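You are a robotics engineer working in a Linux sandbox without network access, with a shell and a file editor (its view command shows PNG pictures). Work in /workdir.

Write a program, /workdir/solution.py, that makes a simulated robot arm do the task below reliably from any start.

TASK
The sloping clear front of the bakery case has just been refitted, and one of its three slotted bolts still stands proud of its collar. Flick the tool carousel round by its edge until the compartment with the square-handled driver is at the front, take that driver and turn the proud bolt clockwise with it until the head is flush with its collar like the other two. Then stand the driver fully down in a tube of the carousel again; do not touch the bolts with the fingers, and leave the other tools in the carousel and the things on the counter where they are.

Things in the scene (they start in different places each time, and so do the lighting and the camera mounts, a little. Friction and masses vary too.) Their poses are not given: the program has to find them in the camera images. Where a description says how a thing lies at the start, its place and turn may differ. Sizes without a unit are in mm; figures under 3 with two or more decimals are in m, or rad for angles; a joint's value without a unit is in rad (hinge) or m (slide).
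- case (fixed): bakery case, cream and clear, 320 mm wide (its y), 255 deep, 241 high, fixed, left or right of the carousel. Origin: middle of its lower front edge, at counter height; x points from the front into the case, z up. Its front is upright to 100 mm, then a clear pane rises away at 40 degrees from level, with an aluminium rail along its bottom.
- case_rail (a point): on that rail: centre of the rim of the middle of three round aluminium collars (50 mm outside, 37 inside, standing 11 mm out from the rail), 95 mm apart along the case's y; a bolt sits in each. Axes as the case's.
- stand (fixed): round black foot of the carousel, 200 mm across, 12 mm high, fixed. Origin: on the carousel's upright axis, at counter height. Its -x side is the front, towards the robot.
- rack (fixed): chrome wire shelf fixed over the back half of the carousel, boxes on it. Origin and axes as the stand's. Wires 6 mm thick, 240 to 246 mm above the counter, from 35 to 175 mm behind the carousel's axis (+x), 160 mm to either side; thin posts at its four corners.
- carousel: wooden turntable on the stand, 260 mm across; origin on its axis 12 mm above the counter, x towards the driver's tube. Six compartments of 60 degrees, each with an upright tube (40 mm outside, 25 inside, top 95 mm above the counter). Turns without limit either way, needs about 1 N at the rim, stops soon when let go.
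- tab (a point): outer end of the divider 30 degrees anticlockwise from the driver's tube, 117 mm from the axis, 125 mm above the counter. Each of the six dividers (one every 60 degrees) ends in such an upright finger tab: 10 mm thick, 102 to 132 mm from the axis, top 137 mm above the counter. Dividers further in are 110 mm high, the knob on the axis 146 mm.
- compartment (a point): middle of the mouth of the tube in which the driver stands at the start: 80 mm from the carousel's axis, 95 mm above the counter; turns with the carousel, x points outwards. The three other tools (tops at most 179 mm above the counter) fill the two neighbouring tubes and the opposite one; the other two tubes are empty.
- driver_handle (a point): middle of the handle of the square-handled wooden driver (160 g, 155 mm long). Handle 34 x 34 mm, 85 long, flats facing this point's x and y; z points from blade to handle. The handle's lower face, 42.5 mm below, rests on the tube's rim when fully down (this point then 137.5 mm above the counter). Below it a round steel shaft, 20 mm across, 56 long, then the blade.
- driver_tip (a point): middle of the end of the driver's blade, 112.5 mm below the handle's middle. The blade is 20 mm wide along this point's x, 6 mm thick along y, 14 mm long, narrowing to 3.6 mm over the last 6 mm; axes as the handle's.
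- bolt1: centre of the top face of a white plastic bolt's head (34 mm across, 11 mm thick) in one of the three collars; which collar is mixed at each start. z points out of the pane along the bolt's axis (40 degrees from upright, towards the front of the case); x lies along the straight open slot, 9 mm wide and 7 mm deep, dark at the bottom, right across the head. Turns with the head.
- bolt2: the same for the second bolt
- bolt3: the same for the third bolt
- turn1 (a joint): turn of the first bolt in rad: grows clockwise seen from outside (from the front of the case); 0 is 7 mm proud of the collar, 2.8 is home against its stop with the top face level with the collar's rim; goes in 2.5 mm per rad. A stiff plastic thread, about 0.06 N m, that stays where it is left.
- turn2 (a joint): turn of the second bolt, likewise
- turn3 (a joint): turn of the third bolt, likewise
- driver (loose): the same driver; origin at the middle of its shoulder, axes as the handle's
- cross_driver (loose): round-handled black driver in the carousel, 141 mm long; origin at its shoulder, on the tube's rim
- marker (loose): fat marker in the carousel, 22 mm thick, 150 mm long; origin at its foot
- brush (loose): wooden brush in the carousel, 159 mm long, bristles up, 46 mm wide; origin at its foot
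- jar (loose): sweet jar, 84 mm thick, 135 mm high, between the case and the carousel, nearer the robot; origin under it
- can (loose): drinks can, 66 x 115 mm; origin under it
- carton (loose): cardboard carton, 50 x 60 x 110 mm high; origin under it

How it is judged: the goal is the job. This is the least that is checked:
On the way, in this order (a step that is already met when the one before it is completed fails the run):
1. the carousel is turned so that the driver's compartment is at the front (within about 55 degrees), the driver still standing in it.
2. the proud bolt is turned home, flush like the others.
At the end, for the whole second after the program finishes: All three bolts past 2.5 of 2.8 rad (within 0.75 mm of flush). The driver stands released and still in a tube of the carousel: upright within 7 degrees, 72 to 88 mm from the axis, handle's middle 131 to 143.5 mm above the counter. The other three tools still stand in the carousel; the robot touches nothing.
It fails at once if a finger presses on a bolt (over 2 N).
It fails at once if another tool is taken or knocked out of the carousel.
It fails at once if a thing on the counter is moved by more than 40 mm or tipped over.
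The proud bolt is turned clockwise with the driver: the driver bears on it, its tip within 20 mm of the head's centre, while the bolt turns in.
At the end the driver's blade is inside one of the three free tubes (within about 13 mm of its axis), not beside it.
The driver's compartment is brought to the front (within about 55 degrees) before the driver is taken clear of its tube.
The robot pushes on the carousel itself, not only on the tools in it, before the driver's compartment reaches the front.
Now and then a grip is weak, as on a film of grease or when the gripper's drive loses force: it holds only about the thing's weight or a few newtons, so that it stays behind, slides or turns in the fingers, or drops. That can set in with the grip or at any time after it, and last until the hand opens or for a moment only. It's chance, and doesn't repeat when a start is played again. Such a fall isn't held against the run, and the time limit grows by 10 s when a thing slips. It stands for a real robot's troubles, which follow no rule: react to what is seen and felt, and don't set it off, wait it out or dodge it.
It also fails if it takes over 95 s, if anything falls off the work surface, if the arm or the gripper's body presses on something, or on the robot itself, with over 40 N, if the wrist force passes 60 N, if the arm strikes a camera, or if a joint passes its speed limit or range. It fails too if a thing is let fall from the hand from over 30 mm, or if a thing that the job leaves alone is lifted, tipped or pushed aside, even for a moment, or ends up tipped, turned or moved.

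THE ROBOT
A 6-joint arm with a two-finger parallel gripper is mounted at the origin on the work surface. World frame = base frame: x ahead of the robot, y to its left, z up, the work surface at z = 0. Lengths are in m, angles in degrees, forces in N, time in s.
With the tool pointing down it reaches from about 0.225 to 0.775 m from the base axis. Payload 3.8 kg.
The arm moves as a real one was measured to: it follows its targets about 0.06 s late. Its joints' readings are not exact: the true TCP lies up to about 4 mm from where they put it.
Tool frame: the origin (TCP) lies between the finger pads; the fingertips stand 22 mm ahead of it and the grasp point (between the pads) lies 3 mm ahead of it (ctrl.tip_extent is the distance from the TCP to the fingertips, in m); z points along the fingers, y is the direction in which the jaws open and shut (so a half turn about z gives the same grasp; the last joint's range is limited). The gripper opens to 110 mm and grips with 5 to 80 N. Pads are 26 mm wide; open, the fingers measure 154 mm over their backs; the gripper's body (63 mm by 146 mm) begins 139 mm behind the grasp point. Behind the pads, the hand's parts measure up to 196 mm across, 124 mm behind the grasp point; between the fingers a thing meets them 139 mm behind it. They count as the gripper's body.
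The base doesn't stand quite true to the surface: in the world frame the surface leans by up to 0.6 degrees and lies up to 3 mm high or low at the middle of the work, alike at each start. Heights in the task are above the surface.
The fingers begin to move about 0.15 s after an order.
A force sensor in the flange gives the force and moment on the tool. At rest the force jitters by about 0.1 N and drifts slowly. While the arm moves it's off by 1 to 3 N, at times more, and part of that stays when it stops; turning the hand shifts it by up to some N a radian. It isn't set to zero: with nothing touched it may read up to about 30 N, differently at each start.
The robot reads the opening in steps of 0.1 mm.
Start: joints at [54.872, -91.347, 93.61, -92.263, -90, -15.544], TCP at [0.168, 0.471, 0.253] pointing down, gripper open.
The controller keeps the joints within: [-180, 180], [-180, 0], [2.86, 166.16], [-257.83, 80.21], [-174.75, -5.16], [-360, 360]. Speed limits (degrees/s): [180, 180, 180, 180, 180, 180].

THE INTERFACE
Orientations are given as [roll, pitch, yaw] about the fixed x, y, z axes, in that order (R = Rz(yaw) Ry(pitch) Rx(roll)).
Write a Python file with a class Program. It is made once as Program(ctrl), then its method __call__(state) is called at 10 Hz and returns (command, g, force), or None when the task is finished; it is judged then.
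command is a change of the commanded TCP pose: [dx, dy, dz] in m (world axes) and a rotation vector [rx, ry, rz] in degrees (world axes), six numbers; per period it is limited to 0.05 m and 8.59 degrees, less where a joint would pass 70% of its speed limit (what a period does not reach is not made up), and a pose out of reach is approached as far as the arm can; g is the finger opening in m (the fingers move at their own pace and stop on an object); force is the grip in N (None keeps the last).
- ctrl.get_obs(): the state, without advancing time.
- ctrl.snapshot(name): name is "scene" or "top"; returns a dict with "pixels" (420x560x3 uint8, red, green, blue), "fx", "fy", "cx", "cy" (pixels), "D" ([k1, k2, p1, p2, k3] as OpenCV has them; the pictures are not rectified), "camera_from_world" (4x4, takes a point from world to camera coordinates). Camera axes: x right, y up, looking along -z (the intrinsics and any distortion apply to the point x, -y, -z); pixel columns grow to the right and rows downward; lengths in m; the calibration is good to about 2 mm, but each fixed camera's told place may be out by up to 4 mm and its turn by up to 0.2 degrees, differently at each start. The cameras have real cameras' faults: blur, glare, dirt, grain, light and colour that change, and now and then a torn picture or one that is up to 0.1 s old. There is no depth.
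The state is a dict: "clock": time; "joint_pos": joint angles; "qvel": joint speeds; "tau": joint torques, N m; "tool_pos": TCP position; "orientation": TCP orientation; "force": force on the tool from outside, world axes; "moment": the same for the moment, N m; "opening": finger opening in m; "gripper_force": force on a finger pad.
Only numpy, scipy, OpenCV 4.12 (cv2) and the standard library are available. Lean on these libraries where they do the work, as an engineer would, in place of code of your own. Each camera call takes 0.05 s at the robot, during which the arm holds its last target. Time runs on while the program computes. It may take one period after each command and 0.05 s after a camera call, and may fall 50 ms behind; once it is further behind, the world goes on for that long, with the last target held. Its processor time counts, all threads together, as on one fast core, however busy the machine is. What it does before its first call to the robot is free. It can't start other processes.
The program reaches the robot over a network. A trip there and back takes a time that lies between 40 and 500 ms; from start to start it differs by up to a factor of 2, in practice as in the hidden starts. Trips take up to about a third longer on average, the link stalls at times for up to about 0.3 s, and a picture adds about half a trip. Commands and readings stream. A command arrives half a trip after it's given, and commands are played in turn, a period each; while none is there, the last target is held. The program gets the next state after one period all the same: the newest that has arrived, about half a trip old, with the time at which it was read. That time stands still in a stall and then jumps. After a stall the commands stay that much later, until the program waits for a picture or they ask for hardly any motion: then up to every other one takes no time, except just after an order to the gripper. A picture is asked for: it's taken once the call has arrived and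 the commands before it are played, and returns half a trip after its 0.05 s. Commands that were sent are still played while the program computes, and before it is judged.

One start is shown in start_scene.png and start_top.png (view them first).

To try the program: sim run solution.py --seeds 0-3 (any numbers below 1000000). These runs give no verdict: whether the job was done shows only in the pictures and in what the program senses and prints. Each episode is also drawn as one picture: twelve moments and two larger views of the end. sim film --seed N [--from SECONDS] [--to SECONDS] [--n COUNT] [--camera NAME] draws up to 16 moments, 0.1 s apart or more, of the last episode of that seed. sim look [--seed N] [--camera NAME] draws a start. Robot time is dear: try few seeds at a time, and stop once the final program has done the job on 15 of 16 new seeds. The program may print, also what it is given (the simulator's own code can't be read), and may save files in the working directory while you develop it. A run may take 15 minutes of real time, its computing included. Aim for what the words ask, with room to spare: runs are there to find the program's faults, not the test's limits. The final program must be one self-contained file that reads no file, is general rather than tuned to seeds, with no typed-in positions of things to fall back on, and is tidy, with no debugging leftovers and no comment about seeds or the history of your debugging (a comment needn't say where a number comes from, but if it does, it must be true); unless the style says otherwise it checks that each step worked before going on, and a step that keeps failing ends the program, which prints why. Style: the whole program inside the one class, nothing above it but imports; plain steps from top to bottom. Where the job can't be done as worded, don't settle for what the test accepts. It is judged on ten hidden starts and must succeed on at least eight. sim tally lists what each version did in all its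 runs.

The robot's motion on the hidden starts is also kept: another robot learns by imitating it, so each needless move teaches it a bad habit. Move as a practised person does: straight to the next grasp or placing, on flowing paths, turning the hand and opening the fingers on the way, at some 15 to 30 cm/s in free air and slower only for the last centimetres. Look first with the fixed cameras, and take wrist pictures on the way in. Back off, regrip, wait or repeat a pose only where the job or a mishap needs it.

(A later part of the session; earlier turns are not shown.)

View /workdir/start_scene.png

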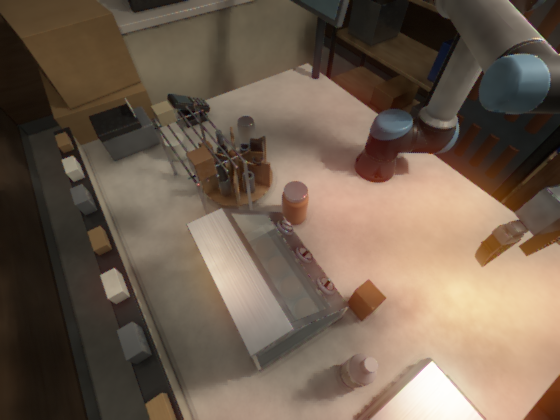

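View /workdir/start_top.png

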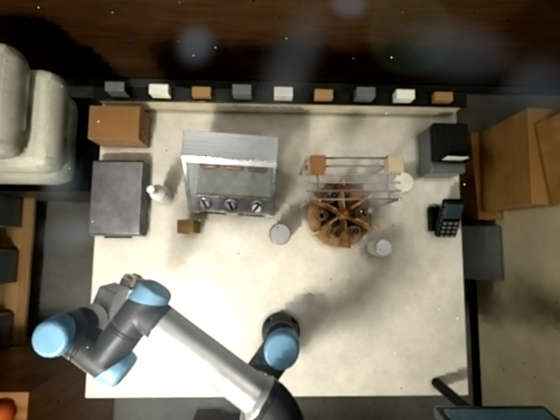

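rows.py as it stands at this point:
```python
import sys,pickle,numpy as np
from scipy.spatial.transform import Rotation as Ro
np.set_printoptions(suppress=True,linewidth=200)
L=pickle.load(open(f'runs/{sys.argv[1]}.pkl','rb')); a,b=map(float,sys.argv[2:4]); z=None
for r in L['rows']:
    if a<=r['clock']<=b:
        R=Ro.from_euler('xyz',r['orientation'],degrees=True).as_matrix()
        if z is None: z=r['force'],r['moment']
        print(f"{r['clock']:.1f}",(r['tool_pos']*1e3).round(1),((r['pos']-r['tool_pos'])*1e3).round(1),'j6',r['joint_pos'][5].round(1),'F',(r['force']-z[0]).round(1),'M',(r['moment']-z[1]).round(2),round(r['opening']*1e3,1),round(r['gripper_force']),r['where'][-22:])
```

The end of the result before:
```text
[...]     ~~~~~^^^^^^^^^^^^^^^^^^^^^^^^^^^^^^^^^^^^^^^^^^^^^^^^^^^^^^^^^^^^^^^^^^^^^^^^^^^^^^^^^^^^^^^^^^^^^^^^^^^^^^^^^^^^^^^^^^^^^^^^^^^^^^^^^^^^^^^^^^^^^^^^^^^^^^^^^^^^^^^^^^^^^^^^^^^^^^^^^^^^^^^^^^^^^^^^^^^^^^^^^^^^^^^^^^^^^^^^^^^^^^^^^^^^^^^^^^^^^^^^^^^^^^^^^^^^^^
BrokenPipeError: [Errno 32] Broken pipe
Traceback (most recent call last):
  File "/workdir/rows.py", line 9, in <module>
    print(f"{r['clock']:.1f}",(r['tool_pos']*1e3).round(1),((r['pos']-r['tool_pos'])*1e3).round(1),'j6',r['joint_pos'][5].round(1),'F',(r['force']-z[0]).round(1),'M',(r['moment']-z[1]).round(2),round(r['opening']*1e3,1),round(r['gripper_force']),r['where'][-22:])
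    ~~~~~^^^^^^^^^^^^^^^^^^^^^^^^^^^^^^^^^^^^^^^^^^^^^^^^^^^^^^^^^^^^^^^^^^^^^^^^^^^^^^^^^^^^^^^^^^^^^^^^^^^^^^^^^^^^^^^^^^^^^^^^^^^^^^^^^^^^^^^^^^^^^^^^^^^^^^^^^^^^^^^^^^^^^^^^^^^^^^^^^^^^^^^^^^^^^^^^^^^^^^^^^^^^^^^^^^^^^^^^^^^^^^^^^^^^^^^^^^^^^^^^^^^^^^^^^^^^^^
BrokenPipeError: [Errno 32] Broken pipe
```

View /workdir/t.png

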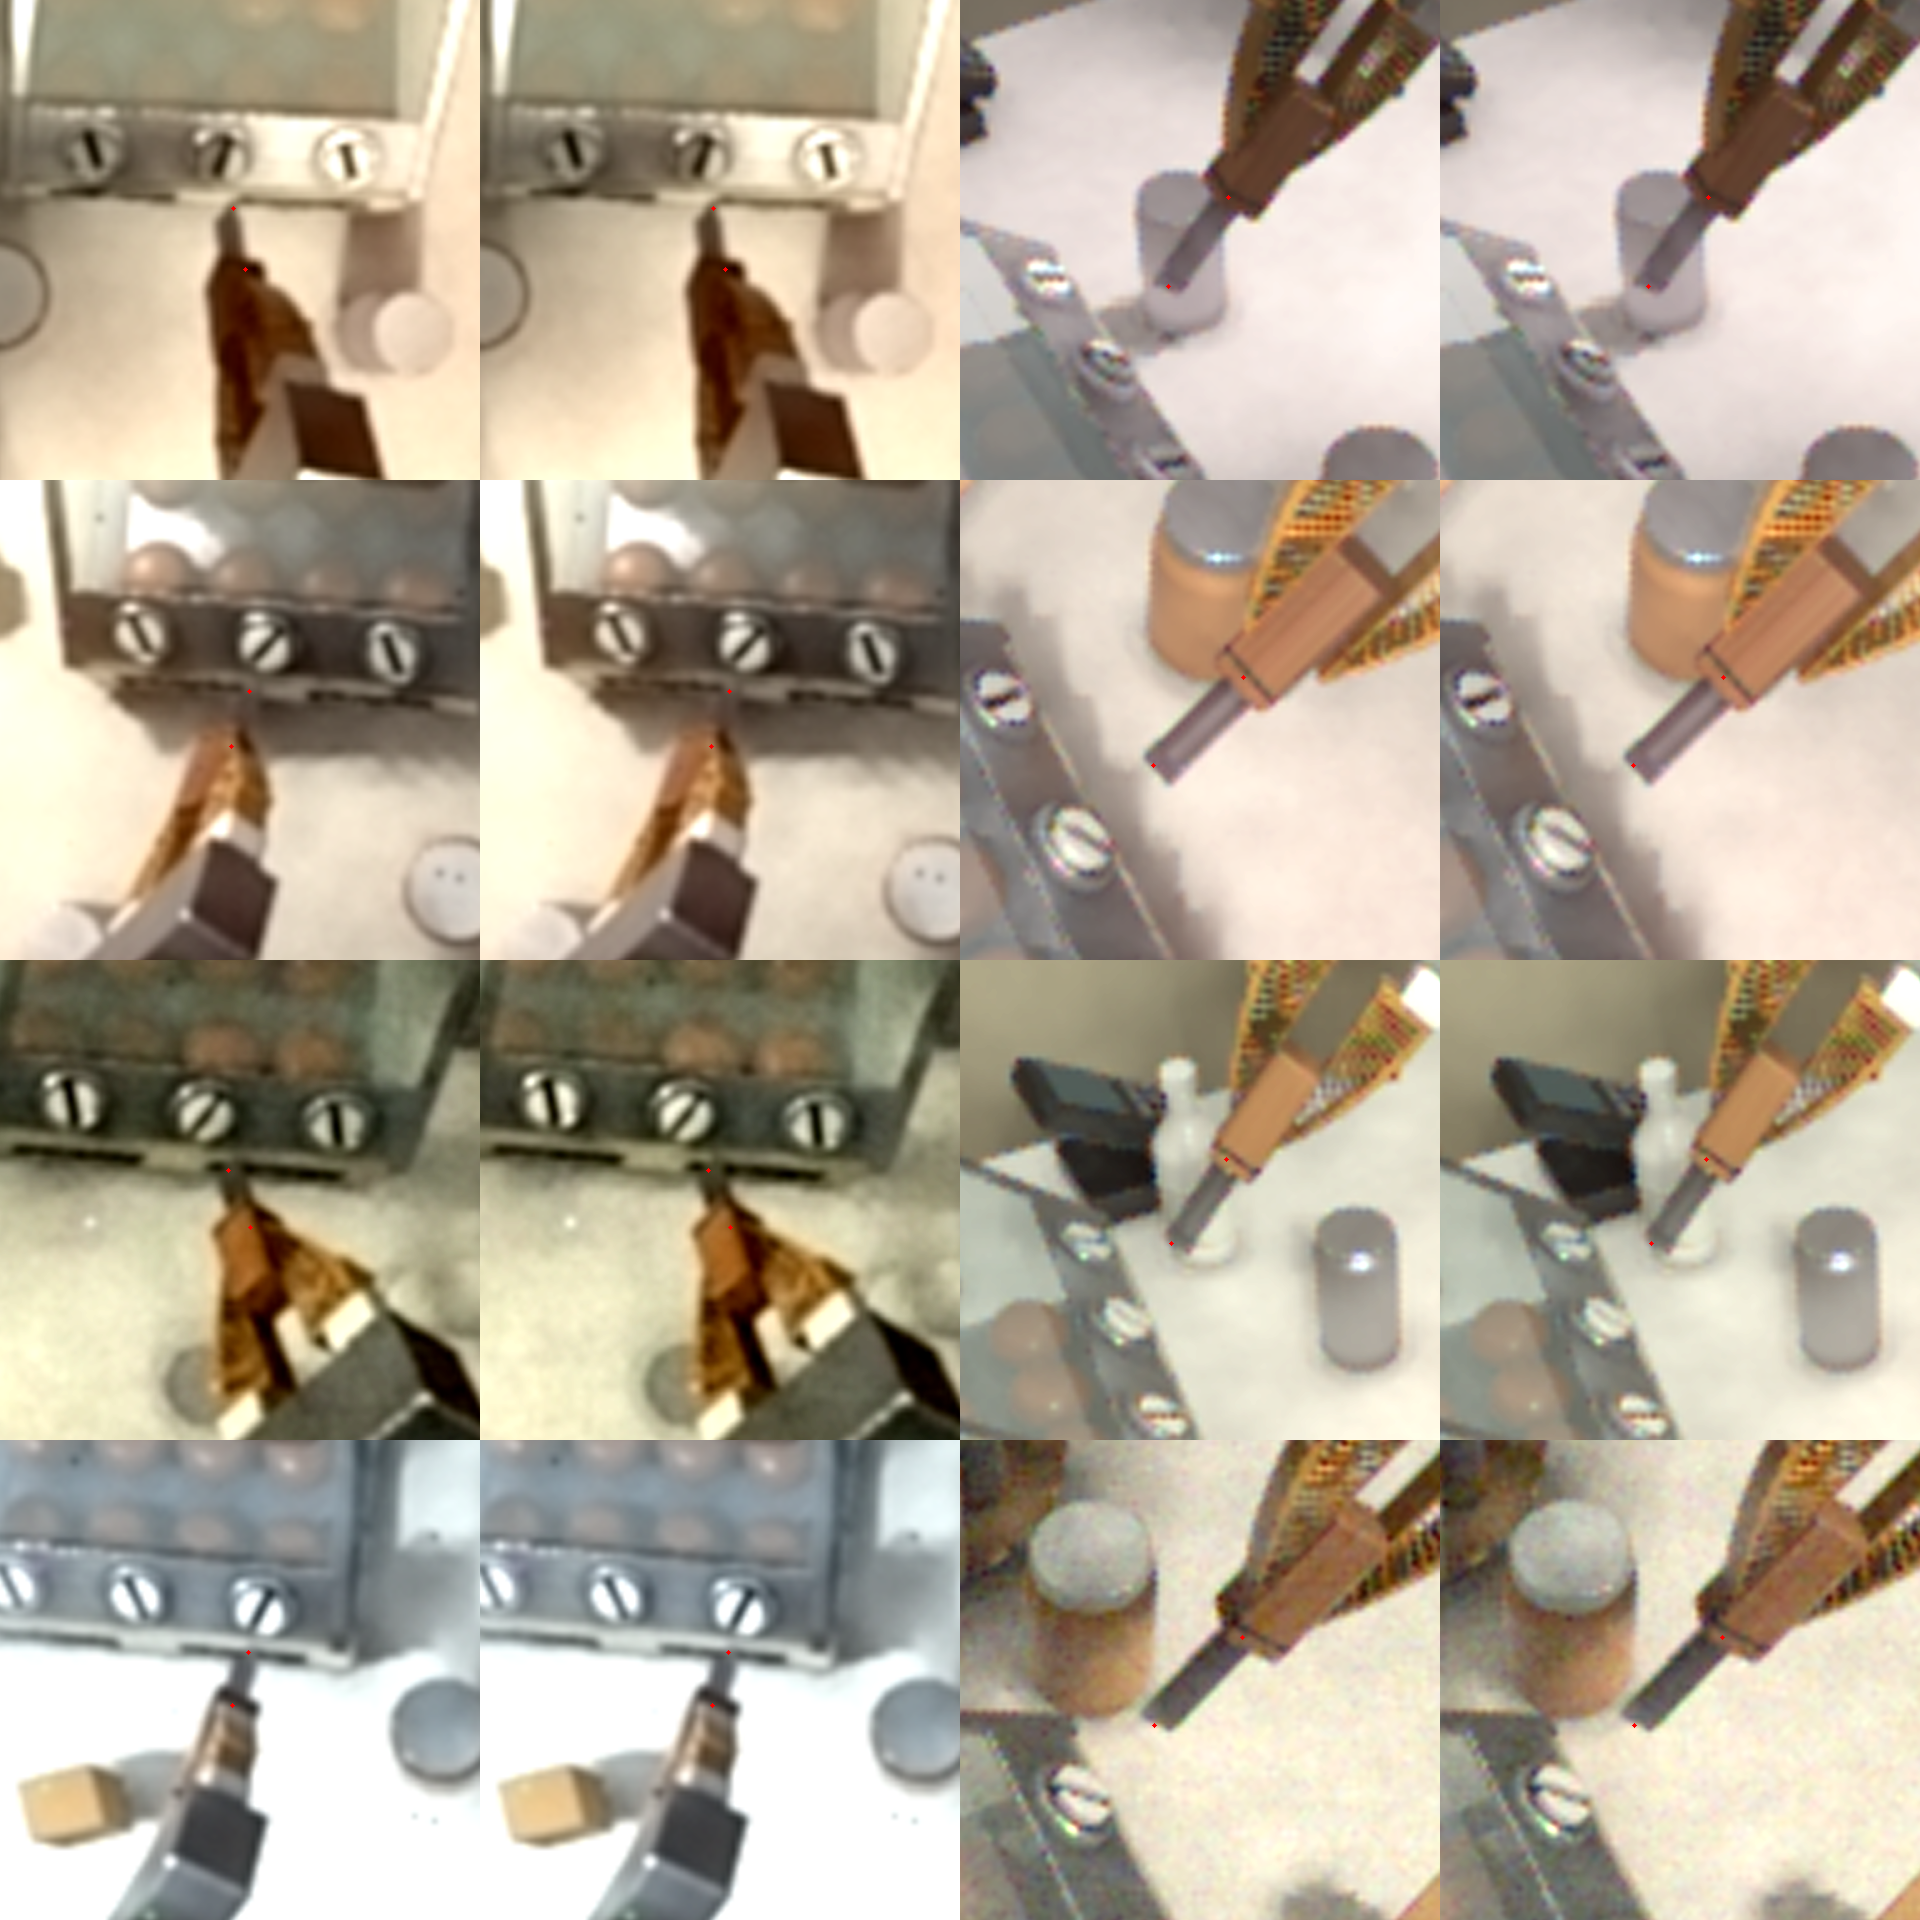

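```bash
cd /workdir; python3 - <<'E'
import pickle,numpy as np
np.set_printoptions(suppress=True,linewidth=200)
for n in (0,1,2,3,4,5):
    R=pickle.load(open(f'runs/s{n}.pkl','rb'))['rows']
    F=np.array([r['force'] for r in R]); 
    print(n,[(round(R[i+1]['clock'],1),R[i+1]['where'],(F[i+1]-F[i]).round()) for i in np.flatnonzero(np.linalg.norm(np.diff(F,axis=0),axis=1)>7)])
E
python3 rows.py s5 0 14 | awk 'NR%4==1'; python3 rows.py s2 5 9.2
```

```text
0 [(4.1, 'bring_driver_to_front/glide', array([7., 3., 1.]))]
1 []
2 [(8.6, 'take_driver/hold', array([-4., -9.,  4.])), (8.7, 'take_driver/hold', array([ 3., 10., -5.])), (20.7, 'put_driver_back/hold', array([-4., -0., 26.])), (20.8, 'put_driver_back/hold', array([-0., -0., 12.])), (21.5, 'put_driver_back/hold', array([  4.,   1., -35.]))]
3 []
4 [(20.6, 'put_driver_back/hold', array([-5.,  0., 25.])), (20.6, 'put_driver_back/hold', array([-1.,  0., 15.])), (21.4, 'put_driver_back/hold', array([  6.,  -0., -39.]))]
5 []
0.0 [167.6 471.1 253.1] [ 1.6 -5.2 -0.2] j6 -15.5 F [0. 0. 0.] M [0. 0. 0.] 110.6 0 _driver_to_front/glide
1.4 [179.5 431.8 251.6] [ 16.3 -54.5  -2. ] j6 -17.5 F [0.3 0.7 0.1] M [0.26 0.1  0.01] 44.6 0 _driver_to_front/glide
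1.8 [211.8 325.1 247.8] [ 16.3 -55.   -2.1] j6 -25.7 F [-1.3 -0.9  0.1] M [0.08 0.05 0.03] 0.4 0 _driver_to_front/glide
2.2 [244.1 218.  243.8] [ 16.4 -55.   -2.1] j6 -39.0 F [ 0.5 -0.1  0.2] M [0.08 0.04 0.02] 0.4 0 _driver_to_front/glide
2.6 [276.4 111.  239.8] [ 16.3 -55.1  -2.1] j6 -55.6 F [1.6 0.2 1.4] M [0.08 0.02 0.04] 0.4 0 _driver_to_front/glide
3.0 [308.7   3.8 235.8] [ 16.4 -55.2  -2.1] j6 -69.9 F [ 2.1 -1.2  1.4] M [0.1  0.02 0.07] 0.4 0 _driver_to_front/glide
3.4 [ 340.9 -103.3  231.9] [ 16.4 -55.2  -2.1] j6 -78.0 F [0.7 0.5 1.2] M [ 0.13 -0.02  0.12] 0.4 0 _driver_to_front/glide
3.8 [ 373.2 -210.6  228. ] [ 16.3 -51.8  -4.1] j6 -80.8 F [ 1.9 -0.3 -0.6] M [ 0.13 -0.03  0.17] 0.4 0 _driver_to_front/glide
4.2 [ 403.6 -281.   202.7] [  8.8   3.5 -32.1] j6 -79.7 F [ 2.2 -2.   1.3] M [-0.18 -0.14  0.2 ] 0.4 0 _driver_to_front/glide
4.6 [ 412.9 -275.9  147.8] [ -4.3  10.  -10.6] j6 -77.9 F [ 2.3 -0.9 -0.2] M [-0.   -0.16  0.19] 0.4 0 _driver_to_front/glide
5.0 [ 401.4 -240.5  137. ] [-2.1 34.5 -0. ] j6 -58.8 F [-0.4 -2.5  0.4] M [-0.43  0.17  0.42] 0.4 1 _driver_to_front/glide
5.4 [ 406.3 -174.3  137.1] [15.7 30.9 -0.1] j6 -21.2 F [ 1.  -1.4 -0.2] M [-0.09  0.17  0.92] 0.4 1 _driver_to_front/glide
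5.8 [ 444.3 -119.8  137. ] [29.  18.2 -0. ] j6 18.5 F [ 1. -2.  2.] M [0.11 0.18 1.42] 0.4 1 _driver_to_front/glide
6.2 [493.8 -94.  137. ] [8.6 2.2 0. ] j6 50.0 F [ 2.6 -4.2  0.3] M [-0.04 -0.41  1.73] 0.4 0 _driver_to_front/glide
6.6 [503.4 -91.5 137.1] [-2.8  1.6 10.5] j6 55.3 F [ 1.6 -3.3 -0.5] M [-0.1  -0.26  1.79] 0.4 0 _driver_to_front/glide
7.0 [486.5 -88.8 172.3] [-29.9 -11.5   9.7] j6 47.6 F [ 3.3 -2.   0.1] M [ 0.16 -0.58  1.73] 0.4 0 _driver_to_front/glide
7.4 [ 428.2 -122.7  182.1] [-22.8 -30.7  -0.1] j6 10.8 F [ 3.5 -2.6  0.1] M [ 0.21 -0.29  1.35] 0.4 0 _driver_to_front/glide
7.8 [ 393.2 -187.4  182. ] [ -3.1 -38.1  -0. ] j6 -31.1 F [ 2.1 -0.9  0.6] M [ 0.24 -0.08  0.78] 0.4 0 _driver_to_front/glide
8.2 [ 397.9 -261.   182.1] [ 17.2 -33.6  -0.4] j6 -69.3 F [ 1.7 -0.4 -0.6] M [0.12 0.02 0.32] 0.4 0 _driver_to_front/glide
8.6 [ 428.7 -309.6  171.5] [  4.7   1.8 -21.8] j6 -94.9 F [ 2.5 -0.1  1.4] M [-0.1  -0.14  0.08] 0.4 0 _driver_to_front/glide
9.0 [ 429.3 -299.3  138. ] [-14.   21.1  -1. ] j6 -91.1 F [ 1.4 -1.8 -0.2] M [-0.08 -0.21  0.1 ] 0.4 0 _driver_to_front/glide
9.4 [ 403.2 -248.4  137.1] [-4.5 34.5 -0.1] j6 -63.0 F [ 1.  -1.2  0.4] M [-0.28  0.1   0.37] 0.4 1 _driver_to_front/glide
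9.8 [ 402.7 -184.4  137.2] [ 5.2 17.8 -0.2] j6 -27.6 F [ 3.5 -3.5  1.2] M [ 0.09 -0.24  0.82] 0.4 0 _driver_to_front/glide
10.2 [ 409.7 -162.6  137.1] [ 0.1  0.6 -0.1] j6 -14.2 F [ 3.1 -2.1  0.6] M [-0.07 -0.3   0.98] 0.4 0 g_driver_to_front/hold
10.9 [ 407.6 -161.8  150.3] [-8.5  0.4 36.6] j6 -14.1 F [ 2.2 -1.3 -1.3] M [ 0.16 -0.31  1.01] 0.4 0 take_driver/glide
11.3 [ 389.  -163.8  217.3] [  8.5 -10.2   8.3] j6 -12.0 F [ 1.4 -0.   0.8] M [ 0.26 -0.07  1.12] 63.2 0 take_driver/glide
11.7 [ 413.4 -186.5  226.1] [ 16.8 -13.1   0.5] j6 16.8 F [ 1.3 -3.2  0.7] M [ 0.06 -0.34  1.53] 64.1 0 take_driver/glide
12.1 [ 441.9 -208.8  219. ] [  2.7  -2.1 -25.6] j6 44.7 F [ 4.1 -3.4  2.3] M [-0.13 -0.5   1.84] 64.1 0 take_driver/glide
12.5 [ 444.6 -210.9  166.7] [  0.   -0.  -18.7] j6 47.6 F [ 1.6 -3.7 -0.2] M [-0.06 -0.37  1.87] 64.1 0 take_driver/glide
12.9 [ 444.6 -210.9  142.2] [ 0.  -0.  -0.2] j6 47.6 F [ 1.8 -3.4  0. ] M [-0.05 -0.38  1.87] 64.1 0 take_driver/hold
13.3 [ 444.6 -211.   142.1] [-0.   0.  -0.1] j6 47.6 F [ 1.7 -3.2  1.1] M [-0.05 -0.3   1.88] 32.0 60 take_driver/hold
13.7 [ 444.6 -211.   142. ] [-0.   0.   1.1] j6 47.6 F [ 1.8 -3.4  1.1] M [-0.05 -0.3   1.86] 32.0 60 drive_bolt/glide
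5.0 [393.9 196.5 137. ] [ 24.4 -24.6   0. ] j6 -28.5 F [0. 0. 0.] M [0. 0. 0.] 0.4 1 _driver_to_front/glide
5.1 [405.  183.8 137. ] [ 26.5 -20.8  -0. ] j6 -38.1 F [ 0.2 -0.8 -1. ] M [-0.05 -0.03  0.03] 0.4 1 _driver_to_front/glide
5.2 [417.5 172.7 137. ] [ 24.9 -15.7   0. ] j6 -47.4 F [ 1.7 -0.9 -0.9] M [-0.03 -0.14  0.03] 0.4 1 _driver_to_front/glide
5.3 [430.6 163.8 137. ] [ 19.8 -10.3  -0. ] j6 -56.0 F [ 1.7 -1.2  0.8] M [-0.07 -0.35  0.04] 0.4 0 _driver_to_front/glide
5.4 [441.5 157.6 137. ] [13.  -5.7  0. ] j6 -62.6 F [ 1.  -1.  -0.2] M [-0.08 -0.39  0.03] 0.4 0 _driver_to_front/glide
5.5 [449.6 153.8 137. ] [ 7.1 -2.7  0. ] j6 -67.2 F [ 2.3 -1.3 -0.8] M [-0.13 -0.48  0.02] 0.4 0 _driver_to_front/glide
5.6 [454.2 152.  137. ] [ 3.4 -1.2  0. ] j6 -69.7 F [ 1.4 -0.9  0.2] M [-0.03 -0.33  0.02] 0.4 0 _driver_to_front/glide
5.7 [456.5 151.2 137. ] [ 1.1 -0.4  0. ] j6 -70.9 F [ 1.6 -1.7  0.9] M [-0.05 -0.34  0.02] 0.4 0 g_driver_to_front/hold
5.8 [457.4 150.9 137. ] [-0.4 -0.   3.8] j6 -71.4 F [ 0.9 -1.6  0.5] M [-0.04 -0.29  0.03] 0.4 0 take_driver/glide
6.3 [457.4 150.9 137.2] [-1.9  0.2 13.5] j6 -71.5 F [ 1.2 -1.9 -1.5] M [-0.14 -0.36  0.02] 0.4 0 take_driver/glide
6.4 [456.8 150.9 140.9] [-4.   0.4 25.8] j6 -71.5 F [ 3.  -2.1 -2.2] M [-0.22 -0.5  -0.  ] 0.4 0 take_driver/glide
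6.5 [455.3 151.1 150.3] [-8.5  0.9 36.6] j6 -71.5 F [ 2.5 -1.6 -2.9] M [-0.22 -0.52 -0.  ] 0.4 0 take_driver/glide
6.6 [452.6 151.3 165.9] [-13.8   3.5  39.6] j6 -71.4 F [ 2.8 -2.1 -1.8] M [-0.22 -0.61  0.01] 0.4 0 take_driver/glide
6.7 [447.1 152.1 185.5] [-16.1  11.5  32.7] j6 -71.3 F [ 2.5 -2.7 -0.4] M [-0.31 -0.6  -0.  ] 26.4 0 take_driver/glide
6.8 [439.6 155.1 204.1] [-13.8  23.3  20.6] j6 -71.8 F [ 0.7 -2.4 -0.4] M [-0.45 -0.48 -0.01] 57.7 0 take_driver/glide
6.9 [432.  163.6 217.3] [-8.7 34.6  8.4] j6 -73.7 F [ 2.7 -2.6  1.5] M [-0.46 -0.39 -0.01] 63.2 0 take_driver/glide
7.0 [426.5 177.9 224.2] [-5.2 40.7  1.8] j6 -77.2 F [ 3.  -3.5  1.7] M [-0.41 -0.35 -0.02] 63.9 0 take_driver/glide
7.1 [423.7 197.1 225.9] [-4.4 41.9  0.5] j6 -82.2 F [ 1.7 -2.9 -1.3] M [-0.24 -0.49 -0.02] 63.9 0 take_driver/glide
7.2 [421.6 217.4 226.1] [-4.2 41.  -0.2] j6 -87.6 F [ 2.6 -4.  -0. ] M [-0.2  -0.51 -0.04] 64.1 0 take_driver/glide
7.3 [419.5 237.7 226.3] [-3.6 34.5 -5. ] j6 -93.0 F [ 5.4 -2.8  1.3] M [-0.17 -0.54 -0.06] 64.1 0 take_driver/glide
7.4 [417.7 256.9 225.8] [ -2.4  22.8 -13.8] j6 -98.2 F [ 3.6 -1.9  0.2] M [ 0.04 -0.54 -0.07] 64.1 0 take_driver/glide
7.5 [416.2 271.1 221.4] [ -1.2  10.1 -23.3] j6 -102.0 F [ 3.4 -1.9  1.9] M [ 0.09 -0.54 -0.09] 64.1 0 take_driver/glide
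7.6 [415.4 279.  212.3] [ -0.4   2.2 -29.1] j6 -104.2 F [ 3.6 -1.2  2.4] M [ 0.07 -0.56 -0.11] 64.1 0 take_driver/glide
7.7 [415.2 281.2 198.9] [ -0.1   0.  -29.2] j6 -104.8 F [ 5.  -2.6  1.8] M [-0.11 -0.58 -0.12] 64.1 0 take_driver/glide
7.8 [415.1 281.3 184.1] [ -0.   -0.1 -25.7] j6 -104.9 F [ 4.7 -3.3 -0.7] M [-0.17 -0.59 -0.13] 64.1 0 take_driver/glide
7.9 [415.1 281.2 170.6] [ -0.   -0.  -20.7] j6 -104.9 F [ 3.9 -1.5 -0.1] M [-0.18 -0.57 -0.13] 64.1 0 take_driver/glide
8.0 [415.  281.2 159.2] [  0.   -0.  -14.3] j6 -104.9 F [ 3.7 -2.1 -0.2] M [-0.16 -0.59 -0.14] 64.1 0 take_driver/glide
8.1 [415.  281.2 150.5] [ 0.1  0.  -8.2] j6 -104.9 F [ 3.2 -3.  -1. ] M [-0.18 -0.58 -0.13] 64.1 0 take_driver/glide
8.2 [415.  281.2 145.2] [ 0.1  0.  -3.2] j6 -104.9 F [ 4.4 -2.9 -0.5] M [-0.18 -0.59 -0.12] 64.1 0 take_driver/glide
8.3 [415.  281.2 142.6] [ 0.   0.  -0.6] j6 -104.9 F [ 4.1 -2.5  0. ] M [-0.17 -0.57 -0.12] 64.1 0 take_driver/hold
8.4 [415.  281.2 142. ] [ 0.  0. -0.] j6 -104.9 F [ 3.5 -2.5  0.4] M [-0.17 -0.59 -0.14] 64.1 0 take_driver/hold
8.5 [415.1 281.2 142. ] [-0. -0.  0.] j6 -104.9 F [ 3.9 -2.3  0.3] M [-0.18 -0.59 -0.14] 64.1 0 take_driver/hold
8.6 [415.  281.1 142. ] [0.1 0.1 0. ] j6 -104.9 F [  0.1 -11.    4.2] M [-3.72  1.13 -0.15] 38.1 19 take_driver/hold
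8.7 [414.9 281.3 141.9] [ 0.1 -0.1  0.1] j6 -104.9 F [ 3.4 -1.5 -1.3] M [ 0.33 -0.44 -0.12] 33.4 58 take_driver/hold
8.8 [414.9 281.3 141.9] [ 0.1 -0.1  0.1] j6 -104.9 F [ 3.3 -2.1 -1.2] M [ 0.28 -0.49 -0.12] 33.4 58 take_driver/hold
8.9 [414.9 281.3 141.9] [ 0.1 -0.1  0.1] j6 -104.9 F [ 3.6 -1.8 -1. ] M [ 0.26 -0.48 -0.13] 33.4 58 take_driver/hold
9.0 [415.  281.4 142. ] [ 0.1 -0.2  0. ] j6 -104.9 F [ 3.4 -2.2 -1.4] M [ 0.27 -0.49 -0.11] 33.4 58 take_driver/hold
9.1 [414.9 281.3 141.9] [ 0.1 -0.1  1.2] j6 -104.9 F [ 3.7 -1.8 -1.2] M [ 0.28 -0.48 -0.13] 33.4 58 drive_bolt/glide
```

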